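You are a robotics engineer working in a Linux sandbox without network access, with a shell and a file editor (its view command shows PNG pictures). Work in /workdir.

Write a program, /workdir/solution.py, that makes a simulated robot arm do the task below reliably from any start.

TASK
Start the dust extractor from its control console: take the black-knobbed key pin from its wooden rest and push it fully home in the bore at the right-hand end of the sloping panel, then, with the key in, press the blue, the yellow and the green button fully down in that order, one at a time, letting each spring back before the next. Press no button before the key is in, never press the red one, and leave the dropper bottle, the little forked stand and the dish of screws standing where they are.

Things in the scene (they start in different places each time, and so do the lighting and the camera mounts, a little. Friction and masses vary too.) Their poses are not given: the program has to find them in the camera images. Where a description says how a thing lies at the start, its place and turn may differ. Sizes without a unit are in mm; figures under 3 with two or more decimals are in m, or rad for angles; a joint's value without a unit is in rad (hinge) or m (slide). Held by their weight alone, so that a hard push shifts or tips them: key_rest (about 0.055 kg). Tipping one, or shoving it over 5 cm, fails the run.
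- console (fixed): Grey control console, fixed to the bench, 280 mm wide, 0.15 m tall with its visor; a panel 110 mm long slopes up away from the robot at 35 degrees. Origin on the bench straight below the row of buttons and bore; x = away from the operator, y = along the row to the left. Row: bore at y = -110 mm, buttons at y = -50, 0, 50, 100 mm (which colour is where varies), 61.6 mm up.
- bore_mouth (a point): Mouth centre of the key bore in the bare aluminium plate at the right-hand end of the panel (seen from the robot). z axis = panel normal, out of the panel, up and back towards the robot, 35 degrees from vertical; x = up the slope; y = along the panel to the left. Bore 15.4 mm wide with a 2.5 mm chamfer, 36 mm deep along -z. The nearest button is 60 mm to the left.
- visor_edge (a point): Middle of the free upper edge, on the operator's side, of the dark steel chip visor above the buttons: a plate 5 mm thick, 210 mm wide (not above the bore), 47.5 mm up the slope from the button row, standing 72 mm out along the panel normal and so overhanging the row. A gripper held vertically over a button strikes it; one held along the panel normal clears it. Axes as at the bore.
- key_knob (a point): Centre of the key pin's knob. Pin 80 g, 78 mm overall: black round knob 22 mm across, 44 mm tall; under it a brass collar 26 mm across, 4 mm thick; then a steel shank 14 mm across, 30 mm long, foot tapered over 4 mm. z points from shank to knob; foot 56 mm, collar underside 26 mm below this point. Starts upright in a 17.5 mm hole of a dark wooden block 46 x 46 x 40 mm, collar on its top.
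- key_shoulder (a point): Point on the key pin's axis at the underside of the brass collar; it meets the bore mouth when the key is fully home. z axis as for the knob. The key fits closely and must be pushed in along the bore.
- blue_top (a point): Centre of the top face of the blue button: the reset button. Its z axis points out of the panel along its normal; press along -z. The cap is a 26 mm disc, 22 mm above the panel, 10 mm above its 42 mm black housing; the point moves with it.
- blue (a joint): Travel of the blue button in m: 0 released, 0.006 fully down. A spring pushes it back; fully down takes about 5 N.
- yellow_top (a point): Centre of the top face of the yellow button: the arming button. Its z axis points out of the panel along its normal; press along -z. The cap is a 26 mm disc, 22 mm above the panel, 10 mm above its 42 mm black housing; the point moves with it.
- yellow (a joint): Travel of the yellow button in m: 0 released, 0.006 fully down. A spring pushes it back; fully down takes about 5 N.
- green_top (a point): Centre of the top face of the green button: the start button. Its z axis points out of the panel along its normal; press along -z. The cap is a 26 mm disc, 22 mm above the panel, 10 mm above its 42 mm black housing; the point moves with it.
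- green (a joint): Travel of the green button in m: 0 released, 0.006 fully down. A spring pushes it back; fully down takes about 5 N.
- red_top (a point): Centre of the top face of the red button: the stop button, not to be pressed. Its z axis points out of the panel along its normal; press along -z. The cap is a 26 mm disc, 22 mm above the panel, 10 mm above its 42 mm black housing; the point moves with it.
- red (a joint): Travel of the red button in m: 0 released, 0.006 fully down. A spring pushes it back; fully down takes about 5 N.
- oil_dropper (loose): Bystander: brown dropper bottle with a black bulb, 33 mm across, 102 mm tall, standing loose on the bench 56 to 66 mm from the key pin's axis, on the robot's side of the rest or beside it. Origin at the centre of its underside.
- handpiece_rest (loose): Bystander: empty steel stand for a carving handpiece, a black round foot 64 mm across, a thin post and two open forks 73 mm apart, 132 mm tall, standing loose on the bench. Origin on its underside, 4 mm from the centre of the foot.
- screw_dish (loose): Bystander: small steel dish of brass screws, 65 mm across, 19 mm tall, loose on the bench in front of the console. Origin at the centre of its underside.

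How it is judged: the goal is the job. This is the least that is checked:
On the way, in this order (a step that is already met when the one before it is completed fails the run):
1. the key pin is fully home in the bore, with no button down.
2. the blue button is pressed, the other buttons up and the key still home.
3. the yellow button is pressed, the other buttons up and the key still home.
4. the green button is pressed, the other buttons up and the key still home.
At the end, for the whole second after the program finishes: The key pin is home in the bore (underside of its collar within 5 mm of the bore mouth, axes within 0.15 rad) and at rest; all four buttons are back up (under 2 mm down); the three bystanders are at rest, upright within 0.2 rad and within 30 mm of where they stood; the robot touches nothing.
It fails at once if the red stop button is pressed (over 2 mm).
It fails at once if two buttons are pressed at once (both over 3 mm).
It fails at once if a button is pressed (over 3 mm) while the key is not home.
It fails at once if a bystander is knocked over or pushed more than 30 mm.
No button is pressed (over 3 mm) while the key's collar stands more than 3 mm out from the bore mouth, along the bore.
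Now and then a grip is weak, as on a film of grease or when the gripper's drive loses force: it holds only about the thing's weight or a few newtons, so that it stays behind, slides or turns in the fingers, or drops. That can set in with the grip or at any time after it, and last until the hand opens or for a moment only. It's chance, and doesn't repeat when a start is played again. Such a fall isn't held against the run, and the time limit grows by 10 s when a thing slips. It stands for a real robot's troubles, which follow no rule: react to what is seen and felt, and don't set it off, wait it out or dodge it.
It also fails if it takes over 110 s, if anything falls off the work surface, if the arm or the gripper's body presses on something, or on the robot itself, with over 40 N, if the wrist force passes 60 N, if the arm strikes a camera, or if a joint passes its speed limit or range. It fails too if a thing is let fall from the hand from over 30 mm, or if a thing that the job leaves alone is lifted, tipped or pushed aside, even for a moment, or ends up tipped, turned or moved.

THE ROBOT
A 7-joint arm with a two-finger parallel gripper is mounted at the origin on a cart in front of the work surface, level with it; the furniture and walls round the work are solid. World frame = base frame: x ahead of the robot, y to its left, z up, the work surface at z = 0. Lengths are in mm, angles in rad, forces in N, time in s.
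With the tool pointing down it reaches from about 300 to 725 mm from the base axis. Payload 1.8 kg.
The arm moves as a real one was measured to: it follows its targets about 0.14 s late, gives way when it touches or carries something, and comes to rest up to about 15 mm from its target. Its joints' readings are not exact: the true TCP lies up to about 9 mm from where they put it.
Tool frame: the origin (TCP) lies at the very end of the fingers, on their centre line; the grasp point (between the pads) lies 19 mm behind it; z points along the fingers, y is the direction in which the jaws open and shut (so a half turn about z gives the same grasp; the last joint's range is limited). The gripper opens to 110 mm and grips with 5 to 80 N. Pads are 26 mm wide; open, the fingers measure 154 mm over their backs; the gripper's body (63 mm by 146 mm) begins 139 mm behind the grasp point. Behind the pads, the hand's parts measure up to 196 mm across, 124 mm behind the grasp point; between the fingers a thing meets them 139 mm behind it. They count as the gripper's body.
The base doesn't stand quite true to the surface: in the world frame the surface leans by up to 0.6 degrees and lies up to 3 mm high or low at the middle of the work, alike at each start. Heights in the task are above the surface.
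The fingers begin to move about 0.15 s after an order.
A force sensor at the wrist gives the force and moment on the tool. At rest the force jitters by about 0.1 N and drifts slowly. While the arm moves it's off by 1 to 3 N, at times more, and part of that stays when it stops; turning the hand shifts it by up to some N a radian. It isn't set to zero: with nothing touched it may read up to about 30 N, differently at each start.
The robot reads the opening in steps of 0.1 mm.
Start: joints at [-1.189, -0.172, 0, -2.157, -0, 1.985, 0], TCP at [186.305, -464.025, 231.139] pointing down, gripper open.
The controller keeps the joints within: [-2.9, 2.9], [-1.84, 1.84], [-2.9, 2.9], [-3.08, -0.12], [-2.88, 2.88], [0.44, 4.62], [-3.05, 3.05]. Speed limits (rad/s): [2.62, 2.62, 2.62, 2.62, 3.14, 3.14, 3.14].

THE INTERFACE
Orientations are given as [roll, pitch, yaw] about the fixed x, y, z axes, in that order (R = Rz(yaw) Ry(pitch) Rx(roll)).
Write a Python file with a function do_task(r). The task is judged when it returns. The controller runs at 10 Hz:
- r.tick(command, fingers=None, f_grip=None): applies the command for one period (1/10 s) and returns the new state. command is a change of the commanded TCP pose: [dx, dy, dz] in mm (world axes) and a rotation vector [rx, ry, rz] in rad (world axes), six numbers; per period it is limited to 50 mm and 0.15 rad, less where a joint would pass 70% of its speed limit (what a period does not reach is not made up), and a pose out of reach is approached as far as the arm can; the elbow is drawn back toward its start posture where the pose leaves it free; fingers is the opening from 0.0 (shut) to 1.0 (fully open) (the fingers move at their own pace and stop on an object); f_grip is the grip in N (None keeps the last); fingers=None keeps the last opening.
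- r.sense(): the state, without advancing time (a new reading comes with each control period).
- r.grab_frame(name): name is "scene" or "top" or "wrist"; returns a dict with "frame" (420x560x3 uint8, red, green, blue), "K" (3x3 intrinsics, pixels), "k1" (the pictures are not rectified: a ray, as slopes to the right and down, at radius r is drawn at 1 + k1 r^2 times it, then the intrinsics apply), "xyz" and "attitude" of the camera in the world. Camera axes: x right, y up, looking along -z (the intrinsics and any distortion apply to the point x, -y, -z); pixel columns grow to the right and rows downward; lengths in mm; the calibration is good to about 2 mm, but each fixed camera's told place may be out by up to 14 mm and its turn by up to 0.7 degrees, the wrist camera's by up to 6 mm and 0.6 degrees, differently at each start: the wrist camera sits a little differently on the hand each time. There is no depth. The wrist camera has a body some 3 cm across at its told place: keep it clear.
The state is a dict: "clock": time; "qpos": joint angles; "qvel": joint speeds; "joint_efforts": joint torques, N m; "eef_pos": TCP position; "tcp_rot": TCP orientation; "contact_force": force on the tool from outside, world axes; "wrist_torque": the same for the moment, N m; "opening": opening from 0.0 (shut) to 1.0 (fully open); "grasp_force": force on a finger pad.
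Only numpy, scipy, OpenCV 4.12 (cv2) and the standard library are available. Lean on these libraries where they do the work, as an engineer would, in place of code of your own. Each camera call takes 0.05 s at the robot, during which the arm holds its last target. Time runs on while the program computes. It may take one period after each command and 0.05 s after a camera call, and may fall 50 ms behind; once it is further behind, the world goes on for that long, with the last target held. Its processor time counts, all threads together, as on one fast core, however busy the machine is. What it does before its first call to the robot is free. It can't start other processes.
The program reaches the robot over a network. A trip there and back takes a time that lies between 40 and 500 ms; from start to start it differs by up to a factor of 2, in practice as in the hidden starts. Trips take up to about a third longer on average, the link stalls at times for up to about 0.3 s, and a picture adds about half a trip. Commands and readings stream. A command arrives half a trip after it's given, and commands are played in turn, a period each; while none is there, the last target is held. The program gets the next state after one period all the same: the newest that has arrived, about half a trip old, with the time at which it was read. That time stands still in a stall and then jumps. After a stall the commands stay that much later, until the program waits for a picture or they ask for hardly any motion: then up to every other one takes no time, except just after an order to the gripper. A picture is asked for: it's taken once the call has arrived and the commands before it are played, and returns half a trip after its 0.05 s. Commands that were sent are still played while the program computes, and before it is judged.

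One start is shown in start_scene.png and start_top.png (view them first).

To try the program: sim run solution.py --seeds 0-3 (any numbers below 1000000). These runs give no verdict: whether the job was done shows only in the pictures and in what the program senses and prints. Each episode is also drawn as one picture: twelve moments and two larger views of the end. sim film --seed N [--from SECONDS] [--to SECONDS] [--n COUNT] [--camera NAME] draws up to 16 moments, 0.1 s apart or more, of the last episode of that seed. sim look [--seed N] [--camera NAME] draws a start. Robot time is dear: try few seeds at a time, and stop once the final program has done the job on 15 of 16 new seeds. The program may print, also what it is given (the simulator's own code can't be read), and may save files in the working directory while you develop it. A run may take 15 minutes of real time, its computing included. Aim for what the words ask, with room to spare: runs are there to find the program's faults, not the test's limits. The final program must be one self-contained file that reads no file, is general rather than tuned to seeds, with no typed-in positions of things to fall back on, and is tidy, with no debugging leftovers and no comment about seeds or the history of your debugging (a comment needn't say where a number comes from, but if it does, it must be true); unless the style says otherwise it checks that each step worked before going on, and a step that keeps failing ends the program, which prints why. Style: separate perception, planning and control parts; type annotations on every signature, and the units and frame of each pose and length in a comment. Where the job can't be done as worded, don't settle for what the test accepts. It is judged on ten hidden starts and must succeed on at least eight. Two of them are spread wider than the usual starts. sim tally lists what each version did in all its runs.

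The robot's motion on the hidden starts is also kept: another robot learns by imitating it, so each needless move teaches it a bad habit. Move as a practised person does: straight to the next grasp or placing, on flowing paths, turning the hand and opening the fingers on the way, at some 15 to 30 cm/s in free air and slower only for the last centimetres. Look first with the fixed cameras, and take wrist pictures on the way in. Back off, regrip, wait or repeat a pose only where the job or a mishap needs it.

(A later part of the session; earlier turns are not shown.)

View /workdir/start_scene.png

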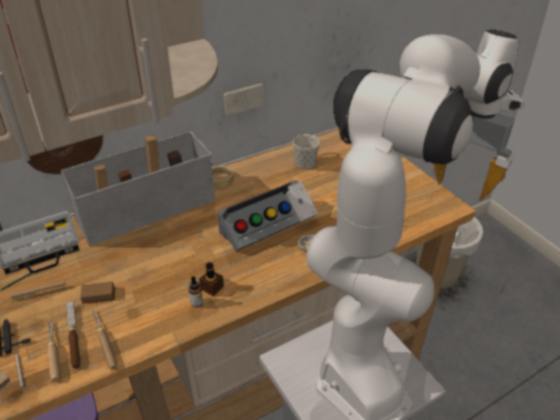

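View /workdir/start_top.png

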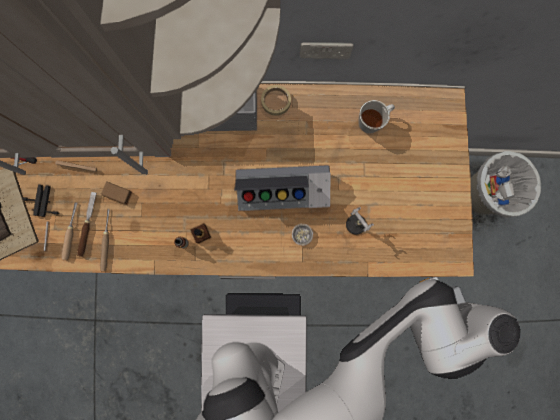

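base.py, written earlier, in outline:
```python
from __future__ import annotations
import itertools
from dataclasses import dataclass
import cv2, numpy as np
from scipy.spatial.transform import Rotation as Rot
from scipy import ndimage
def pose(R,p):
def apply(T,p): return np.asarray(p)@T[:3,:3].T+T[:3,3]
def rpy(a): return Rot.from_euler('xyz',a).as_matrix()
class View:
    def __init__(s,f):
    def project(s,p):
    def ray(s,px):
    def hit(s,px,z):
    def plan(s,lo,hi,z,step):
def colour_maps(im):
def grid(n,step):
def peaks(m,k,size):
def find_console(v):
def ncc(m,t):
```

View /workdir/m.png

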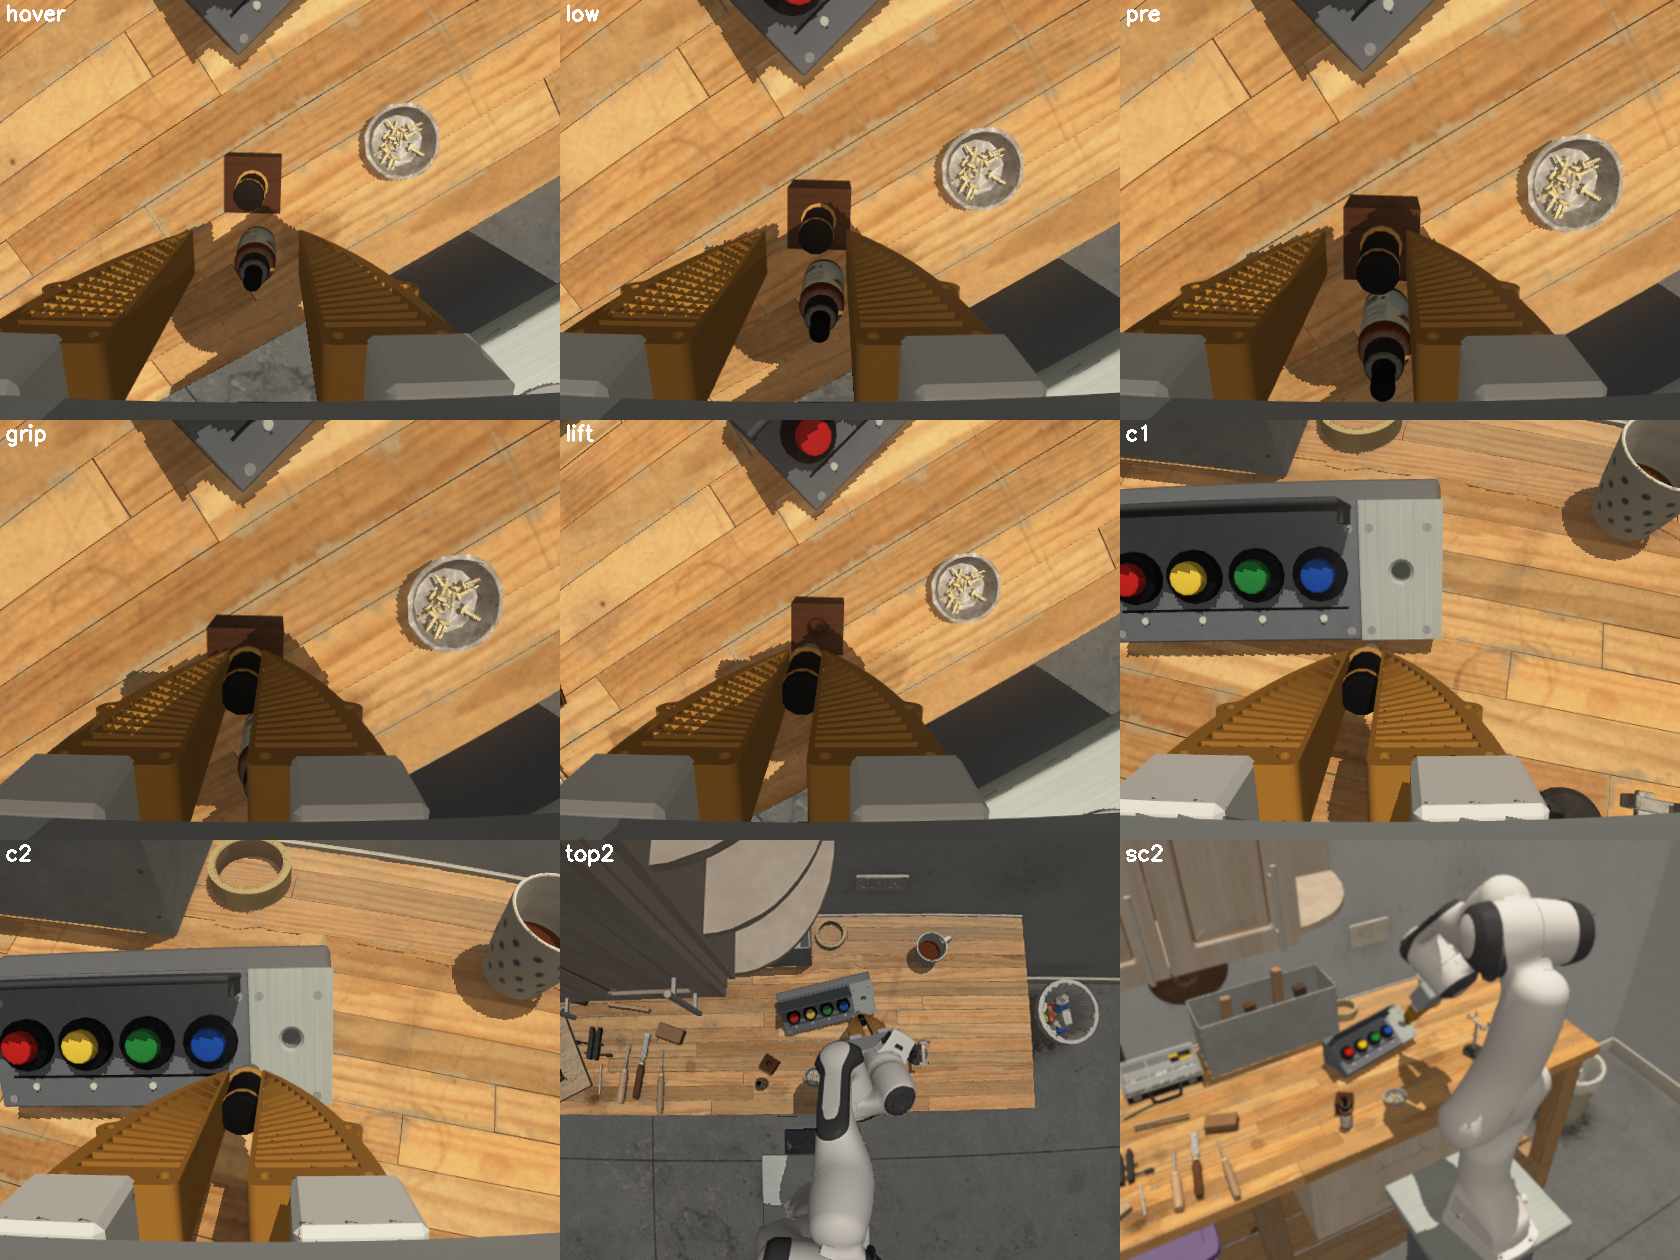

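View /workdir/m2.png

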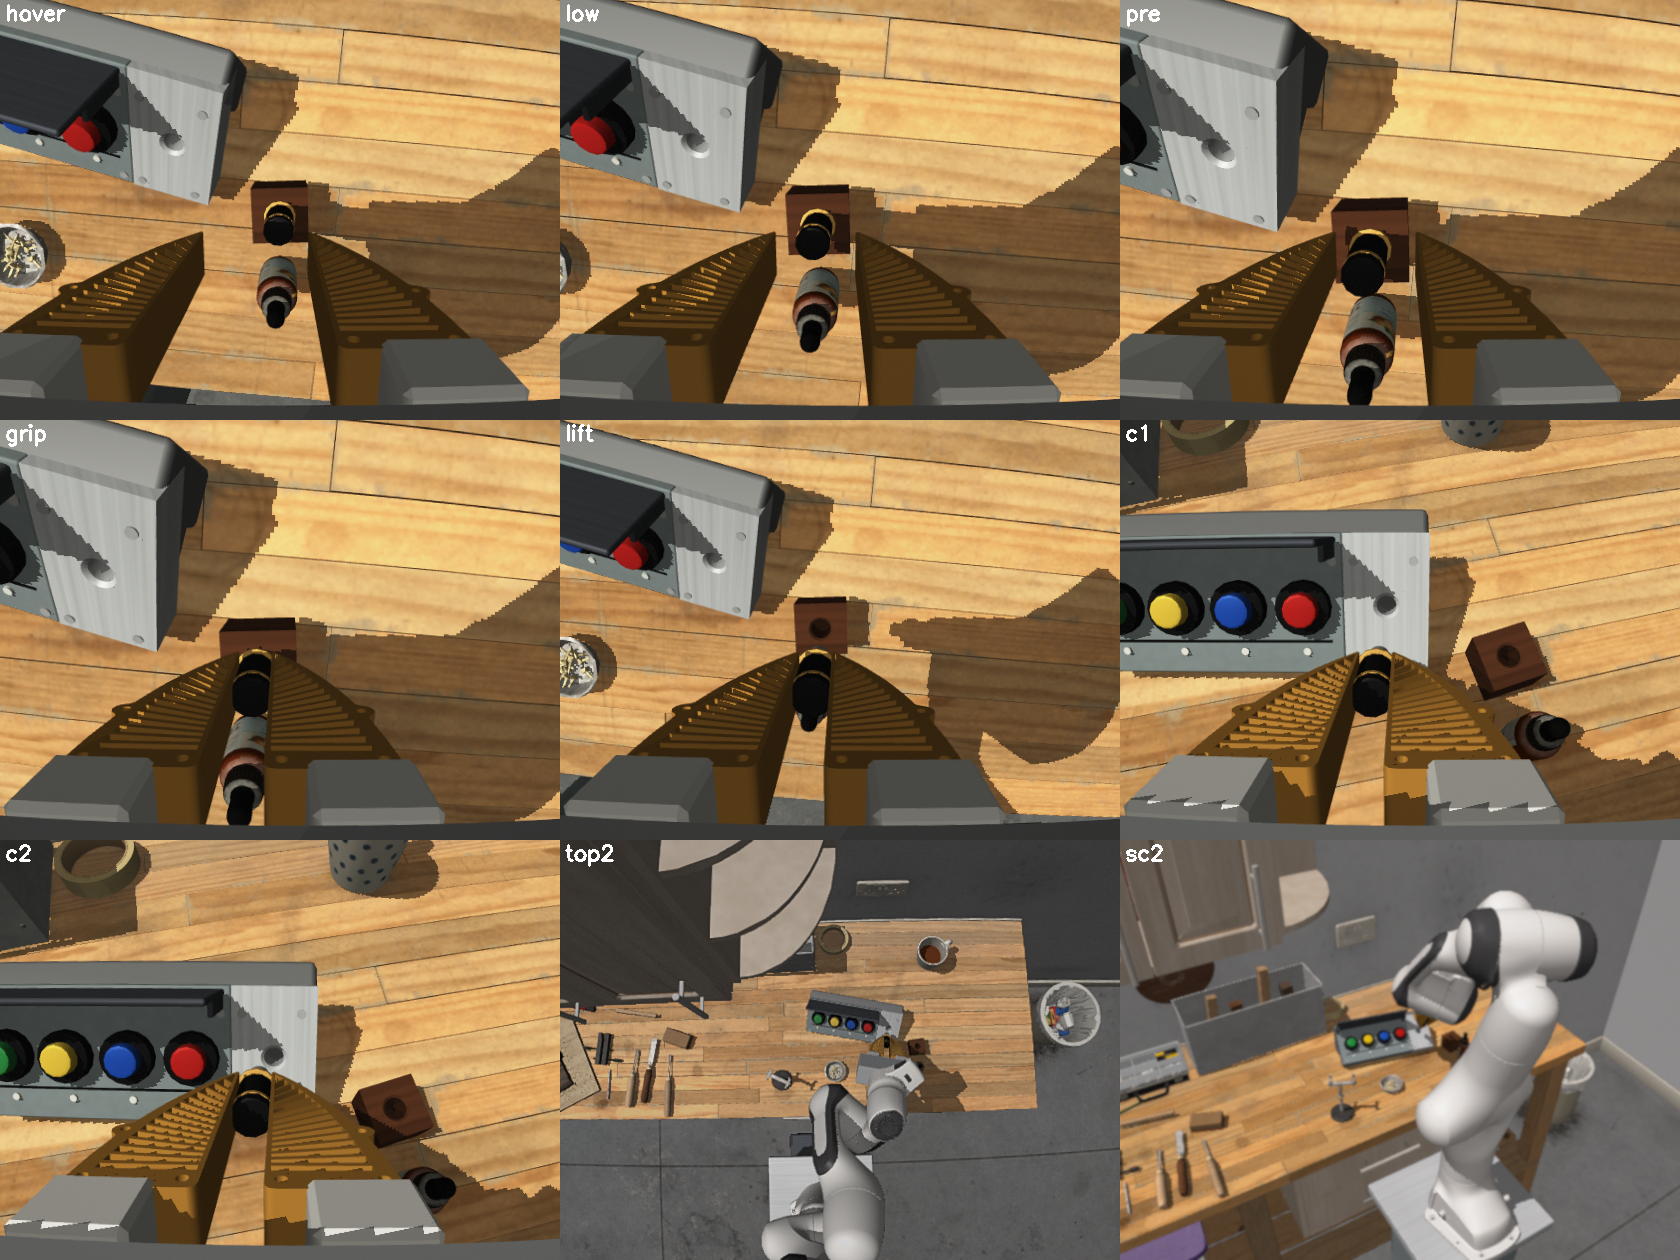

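```bash
cd /workdir; python3 -c "import matplotlib" ; cat > kin.py <<'E'
from base import *
DH=[(0,333,0),(0,0,-1),(0,316,1),(82.5,0,1),(-82.5,384,-1),(0,0,1),(88,0,1)]
def fk(q,L=0):
    T=np.eye(4);fr=[]
    for (a,d,al),t in zip(DH,q):
        T=T@pose(rpy([al*np.pi/2,0,0]),[a,0,0])@pose(rpy([0,0,t]),[0,0,d]);fr.append(T)
    T=T@pose(np.eye(3),[0,0,L])
    J=np.array([np.r_[np.cross(f[:3,2],T[:3,3]-f[:3,3]),f[:3,2]] for f in fr]).T
    return T,J
E
python3 -c "
from kin import *
import pickle
np.set_printoptions(precision=2,suppress=True,linewidth=220)
log,pics=pickle.load(open('data/p1_bgyr.pkl','rb'))
for k in (0,100,200):
  s=log[k][2];T,J=fk(s['qpos']);print(np.linalg.inv(T)@pose(rpy(s['tcp_rot']),s['eef_pos']))
for t,f,s,n in pics:
  if t in('top','top2','sc2'):continue
  X=np.linalg.inv(pose(rpy(s['tcp_rot']),s['eef_pos']))@View(f).T;print(t,X[:3,3],Rot.from_matrix(X[:3,:3]).as_euler('xyz',degrees=True),s['clock'],log[n-1][2]['clock'])
for i in list(range(30,82,2))+list(range(120,236,2)):
  s=log[i][2];print(i,np.degrees(s['qpos']),s['joint_efforts'])
"
python3 -c "
import pickle,cv2,numpy as np
o=[]
for fn in ('bgyr','rbyg'):
  log,pics=pickle.load(open(f'data/p1_{fn}.pkl','rb'));d={p[0]:p[1]['frame'][...,::-1] for p in pics}
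  o.append(np.hstack([cv2.resize(((d[k][140:320,180:330]/255)**.6*255).astype(np.uint8),None,fx=4,fy=4,interpolation=cv2.INTER_CUBIC) for k in('hover','c1','c2')]))
cv2.imwrite('m.png',np.vstack(o))
"
```

View /workdir/m.png

```text
[[  1.    0.    0.    0. ]
 [ -0.    1.   -0.   -0. ]
 [ -0.    0.    1.  348.3]
 [  0.    0.    0.    1. ]]
[[  1.    0.   -0.   -0. ]
 [ -0.    1.   -0.   -0. ]
 [  0.    0.    1.  348.3]
 [  0.    0.    0.    1. ]]
[[  1.   -0.    0.    0. ]
 [  0.    1.   -0.   -0. ]
 [ -0.    0.    1.  348.3]
 [  0.    0.    0.    1. ]]
start [  67.37   14.3  -221.07] [-11.94  -0.    90.03] 1.125 29.6583
hover [  67.24   14.46 -221.85] [-11.79   0.06  90.03] 5.75 4.9667
low [  67.38   14.3  -220.84] [-11.94   0.03  90.03] 8.0333 7.35
pre [  67.38   14.32 -221.04] [-11.94   0.    90.03] 10.3333 9.625
grip [  67.37   14.3  -221.07] [-11.94  -0.    90.03] 12.225 11.5333
lift [  67.41   14.29 -221.13] [-11.9    0.01  90.04] 14.425 13.7583
c1 [  66.82   14.92 -220.97] [-12.04   0.07  90.06] 18.4417 17.725
c2 [  67.36   14.15 -221.17] [-11.94  -0.04  90.04] 20.7417 20.0167
30 [ -18.68  -28.05   31.86 -149.69   16.89  124.84   34.13] [  0.51 -10.87  -6.76  24.35  -0.29   2.95   0.4 ]
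32 [ -16.46  -24.4    32.26 -147.53   15.61  125.99   36.65] [  0.64 -12.93  -6.12  24.31  -0.22   2.94   0.38]
34 [ -14.52  -21.43   32.11 -145.82   14.07  126.78   38.76] [  0.64 -14.76  -6.7   24.3   -0.24   2.93   0.37]
36 [ -12.06  -19.96   30.01 -145.21   12.67  127.01   39.91] [  1.1  -15.56  -5.23  24.59  -0.22   2.94   0.39]
38 [  -5.69  -18.92   23.63 -145.2    10.02  127.25   41.85] [  1.14 -17.18  -4.11  24.53  -0.21   2.94   0.39]
40 [  -5.69  -18.92   23.63 -145.2    10.02  127.25   41.85] [  1.14 -17.17  -4.12  24.53  -0.21   2.94   0.4 ]
42 [  -5.59  -18.91   23.53 -145.2     9.94  127.27   41.9 ] [  1.26 -16.99  -4.33  24.4   -0.22   2.96   0.4 ]
44 [  -4.52  -18.45   22.42 -145.2     9.19  127.79   42.36] [  0.97 -16.84  -3.99  23.96  -0.22   2.94   0.38]
46 [  -3.32  -16.97   20.99 -145.2     8.1   129.23   42.87] [  1.   -18.02  -3.45  23.99  -0.22   2.94   0.39]
48 [  -2.38  -15.01   19.7  -145.2     7.05  130.99   43.25] [  1.14 -19.72  -2.84  24.32  -0.24   2.94   0.39]
50 [  -1.42  -12.91   18.37 -145.05    6.07  132.61   43.59] [  1.23 -21.34  -2.29  24.22  -0.25   2.95   0.39]
52 [  -0.61  -11.8    17.39 -144.8     5.53  133.28   43.82] [  1.26 -22.18  -1.98  24.02  -0.27   2.94   0.38]
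54 [   3.16  -11.25   13.63 -144.53    4.52  133.43   44.58] [  1.08 -22.32  -1.68  23.65  -0.27   2.85   0.39]
56 [   3.17  -11.25   13.62 -144.53    4.52  133.43   44.58] [  1.1  -22.33  -1.69  23.66  -0.27   2.85   0.39]
58 [   3.24  -11.23   13.55 -144.53    4.48  133.43   44.6 ] [  1.17 -22.14  -1.77  23.46  -0.28   2.93   0.4 ]
60 [   3.97  -10.65   12.83 -144.53    4.12  134.04   44.87] [  1.06 -21.81  -1.56  21.95  -0.27   2.92   0.39]
62 [   4.74   -8.91   12.08 -144.62    3.61  135.85   45.25] [  1.05 -23.13  -1.26  21.06  -0.3    2.87   0.39]
64 [   5.26   -7.18   11.54 -144.97    3.2   137.75   45.51] [  1.12 -24.24  -1.03  20.91  -0.32   2.93   0.39]
66 [   5.93   -5.29   10.85 -145.53    2.7   140.05   45.85] [  1.08 -25.7   -0.74  20.94  -0.33   2.96   0.38]
68 [   6.45   -4.2    10.32 -145.7     2.44  141.16   46.02] [  1.11 -25.96  -0.64  20.43  -0.36   2.94   0.39]
70 [   8.66   -3.82    8.1  -145.71    2.15  141.5    46.24] [  1.07 -25.97  -0.55  20.24  -0.37   2.91   0.38]
72 [   8.67   -3.82    8.09 -145.71    2.15  141.5    46.24] [  1.09 -25.97  -0.55  20.24  -0.37   2.91   0.39]
74 [   8.68   -3.82    8.08 -145.71    2.15  141.5    46.24] [  1.13 -25.97  -0.6   20.23  -0.37   2.91   0.39]
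76 [   9.05   -3.82    7.69 -145.72    2.05  141.55   46.28] [  1.12 -26.    -0.5   20.24  -0.34   2.88   0.4 ]
78 [   9.38   -3.82    7.36 -145.73    2.04  141.55   46.3 ] [  1.08 -26.02  -0.52  20.24  -0.36   2.88   0.39]
80 [   9.94   -3.82    6.81 -145.73    1.99  141.55   46.35] [  1.07 -26.06  -0.5   20.25  -0.36   2.88   0.39]
120 [  13.44  -21.16  -29.9  -159.52   -0.94  165.72  -18.01] [  1.09 -15.32   3.28  21.75   1.11   4.27  -0.42]
122 [  21.29  -21.16  -41.73 -159.59    4.8   169.81  -32.45] [  1.22 -13.42   5.97  22.32   0.58   4.1   -0.34]
124 [  30.52  -21.16  -54.31 -158.86    9.28  172.68  -44.84] [  0.91 -11.05   7.93  22.03   0.24   4.08  -0.35]
126 [  35.13  -21.18  -60.13 -157.8    11.11  173.29  -50.03] [ 0.79 -9.14  8.64 21.23  0.15  3.96 -0.36]
128 [  36.29  -21.2   -61.28 -157.44   12.24  173.3   -51.73] [ 0.65 -8.45  8.12 21.34  0.22  3.91 -0.4 ]
130 [  36.47  -21.2   -60.88 -157.36   15.62  173.3   -54.54] [ 0.26 -8.11  8.91 21.52  0.15  3.72 -0.43]
132 [  36.47  -21.2   -60.88 -157.36   15.63  173.3   -54.54] [ 0.26 -8.1   8.91 21.51  0.15  3.72 -0.42]
134 [  36.47  -21.2   -60.88 -157.36   15.63  173.3   -54.54] [ 0.29 -8.1   8.93 21.53  0.16  3.71 -0.42]
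136 [  36.51  -21.2   -60.84 -157.3    16.12  173.3   -54.89] [ 1.09 -7.74  8.96 21.77  0.12  3.67 -0.43]
138 [  38.73  -21.2   -61.49 -156.25   18.76  173.3   -56.13] [ 0.81 -5.72  7.85 21.84  0.07  3.55 -0.42]
140 [  42.21  -21.    -63.49 -154.82   20.97  173.31  -57.12] [ 0.44 -4.45  8.22 21.78  0.    3.42 -0.42]
142 [  44.    -20.36  -64.52 -153.94   22.27  173.3   -57.72] [ 0.22 -4.57  8.11 21.8  -0.    3.36 -0.42]
144 [  44.32  -19.83  -64.6  -153.64   23.1   173.3   -58.24] [ 0.53 -4.74  8.26 22.07  0.    3.3  -0.42]
146 [  44.32  -19.51  -64.53 -153.47   25.13  173.3   -60.02] [ 0.47 -4.65  9.03 22.15 -0.04  3.13 -0.41]
148 [  44.32  -19.49  -64.52 -153.46   25.13  173.3   -60.02] [ 0.47 -4.65  9.04 22.16 -0.04  3.12 -0.41]
150 [  44.32  -19.49  -64.51 -153.46   25.21  173.3   -60.06] [ 0.43 -4.61  9.1  22.18 -0.03  3.11 -0.44]
152 [  44.32  -19.4   -64.34 -153.38   25.84  173.3   -60.49] [ 0.25 -4.67  9.07 22.24 -0.06  3.01 -0.41]
154 [  44.32  -19.16  -64.04 -153.17   26.56  173.29  -60.85] [ 0.07 -4.87  8.94 22.3  -0.07  2.91 -0.42]
156 [  44.32  -18.91  -63.83 -152.98   26.96  173.2   -61.  ] [-0.05 -5.09  8.8  22.34 -0.04  2.92 -0.42]
158 [  44.32  -18.63  -63.56 -152.7    27.64  173.01  -61.32] [-0.25 -5.25  8.74 22.44 -0.06  2.91 -0.42]
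160 [  44.32  -18.31  -63.24 -152.38   28.4   172.79  -61.68] [-0.54 -5.48  8.56 22.48 -0.06  2.89 -0.42]
162 [  44.32  -17.96  -62.93 -152.11   29.21  172.63  -62.1 ] [-0.9  -5.75  8.4  22.54 -0.05  2.88 -0.42]
164 [  44.32  -17.65  -62.64 -151.94   30.14  172.56  -62.68] [-1.32 -5.96  8.29 22.64 -0.07  2.87 -0.42]
166 [  44.32  -17.51  -62.48 -151.88   30.71  172.53  -63.06] [-1.59 -6.04  8.23 22.67 -0.07  2.85 -0.42]
168 [  44.12  -17.3   -62.12 -151.83   31.59  172.48  -63.73] [-1.62 -6.26  8.07 22.62 -0.07  2.84 -0.42]
170 [  43.77  -17.15  -61.77 -151.83   32.41  172.4   -64.47] [-1.54 -6.42  8.04 22.35 -0.08  2.82 -0.42]
172 [  43.4   -17.02  -61.44 -151.83   33.31  172.32  -65.32] [-1.52 -6.55  7.98 22.   -0.09  2.79 -0.41]
174 [  43.13  -16.91  -61.18 -151.83   34.    172.27  -65.97] [-1.52 -6.66  7.93 21.78 -0.1   2.75 -0.42]
176 [  42.81  -16.79  -60.87 -151.83   34.77  172.2   -66.66] [-1.51 -6.82  7.86 21.67 -0.11  2.74 -0.42]
178 [  42.46  -16.64  -60.46 -151.83   35.52  172.12  -67.28] [-1.52 -7.    7.78 21.79 -0.12  2.72 -0.42]
180 [  42.06  -16.47  -59.96 -151.83   36.3   172.03  -67.86] [-1.53 -7.26  7.65 21.97 -0.12  2.7  -0.42]
182 [  41.67  -16.3   -59.46 -151.83   36.96  171.95  -68.32] [-1.51 -7.5   7.6  21.99 -0.12  2.69 -0.42]
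184 [  41.27  -16.16  -58.92 -151.83   37.47  171.89  -68.62] [-1.49 -7.75  7.52 21.9  -0.13  2.67 -0.41]
186 [  40.87  -16.04  -58.34 -151.83   37.92  171.85  -68.83] [-1.51 -8.01  7.39 21.78 -0.13  2.67 -0.42]
188 [  40.09  -15.79  -57.2  -151.83   38.68  171.78  -69.11] [-1.53 -8.55  7.17 21.53 -0.12  2.67 -0.42]
190 [  39.2   -15.5   -55.92 -151.83   39.54  171.7   -69.45] [-1.54 -9.15  6.92 21.37 -0.12  2.66 -0.42]
192 [  38.5   -15.27  -54.98 -151.83   40.3   171.61  -69.86] [-1.56 -9.59  6.76 21.42 -0.11  2.64 -0.42]
194 [  37.87  -15.06  -54.24 -151.83   41.09  171.48  -70.42] [-1.53 -9.93  6.67 21.62 -0.12  2.63 -0.42]
196 [  37.23  -14.87  -53.53 -151.83   41.9   171.34  -71.04] [ -1.53 -10.24   6.53  21.85  -0.12   2.6   -0.42]
198 [  36.64  -14.68  -52.92 -151.83   42.7   171.19  -71.71] [ -1.56 -10.53   6.38  22.24  -0.12   2.58  -0.42]
200 [  35.98  -14.47  -52.35 -151.83   43.65  170.97  -72.6 ] [ -1.54 -10.8    6.29  22.82  -0.13   2.56  -0.42]
202 [  35.47  -14.3   -51.94 -151.82   44.37  170.77  -73.31] [ -1.52 -11.     6.23  23.2   -0.13   2.53  -0.42]
204 [  34.79  -14.04  -51.41 -151.65   45.26  170.41  -74.17] [ -1.49 -11.27   6.14  23.16  -0.12   2.5   -0.42]
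206 [  33.94  -13.63  -50.68 -151.33   46.26  169.96  -75.05] [ -1.48 -11.71   5.96  23.11  -0.11   2.45  -0.43]
208 [  32.94  -13.2   -49.72 -151.08   47.21  169.57  -75.81] [ -1.47 -12.29   5.74  23.15  -0.1    2.42  -0.42]
210 [  31.23  -12.65  -47.92 -150.87   48.5   169.12  -76.71] [ -1.52 -13.17   5.34  23.26  -0.08   2.41  -0.42]
212 [  29.97  -12.36  -46.6  -150.78   49.16  168.84  -77.15] [ -1.56 -13.81   5.14  23.31  -0.07   2.4   -0.41]
214 [  28.55  -12.19  -45.22 -150.76   49.4   168.57  -77.27] [ -1.54 -14.4    4.95  23.32  -0.05   2.41  -0.4 ]
216 [  26.24  -12.15  -43.05 -150.76   49.41  168.13  -77.27] [ -1.51 -15.22   4.8   23.13  -0.17   2.4   -0.33]
218 [  24.65  -12.15  -41.58 -150.76   49.41  167.83  -77.27] [ -1.46 -15.81   4.68  23.05  -0.26   2.4   -0.29]
220 [  22.78  -12.15  -39.84 -150.76   49.41  167.47  -77.27] [ -1.45 -16.43   4.55  22.98  -0.26   2.41  -0.24]
222 [  21.57  -12.15  -38.71 -150.76   49.41  167.23  -77.27] [ -1.44 -16.73   4.46  22.93  -0.11   2.41  -0.25]
224 [  19.88  -12.14  -37.06 -150.76   49.62  166.89  -77.27] [ -1.44 -17.03   4.36  22.97   0.05   2.4   -0.41]
226 [  18.79  -12.04  -35.91 -150.76   50.09  166.72  -77.43] [ -1.49 -17.42   4.18  23.11   0.06   2.4   -0.42]
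228 [  17.63  -11.83  -34.68 -150.76   50.92  166.56  -78.  ] [ -1.45 -17.83   4.04  23.39   0.05   2.37  -0.42]
230 [  16.57  -11.47  -33.45 -150.75   52.21  166.45  -78.98] [ -1.46 -18.29   3.85  23.74   0.05   2.34  -0.42]
232 [  15.68  -10.98  -32.39 -150.55   53.54  166.3   -79.97] [ -1.49 -18.8    3.64  23.66   0.03   2.31  -0.41]
234 [  15.34  -10.75  -31.98 -150.43   54.03  166.23  -80.33] [ -1.49 -19.02   3.54  23.62   0.04   2.29  -0.42]
Traceback (most recent call last):
  File "<string>", line 1, in <module>
    import matplotlib
ModuleNotFoundError: No module named 'matplotlib'
```

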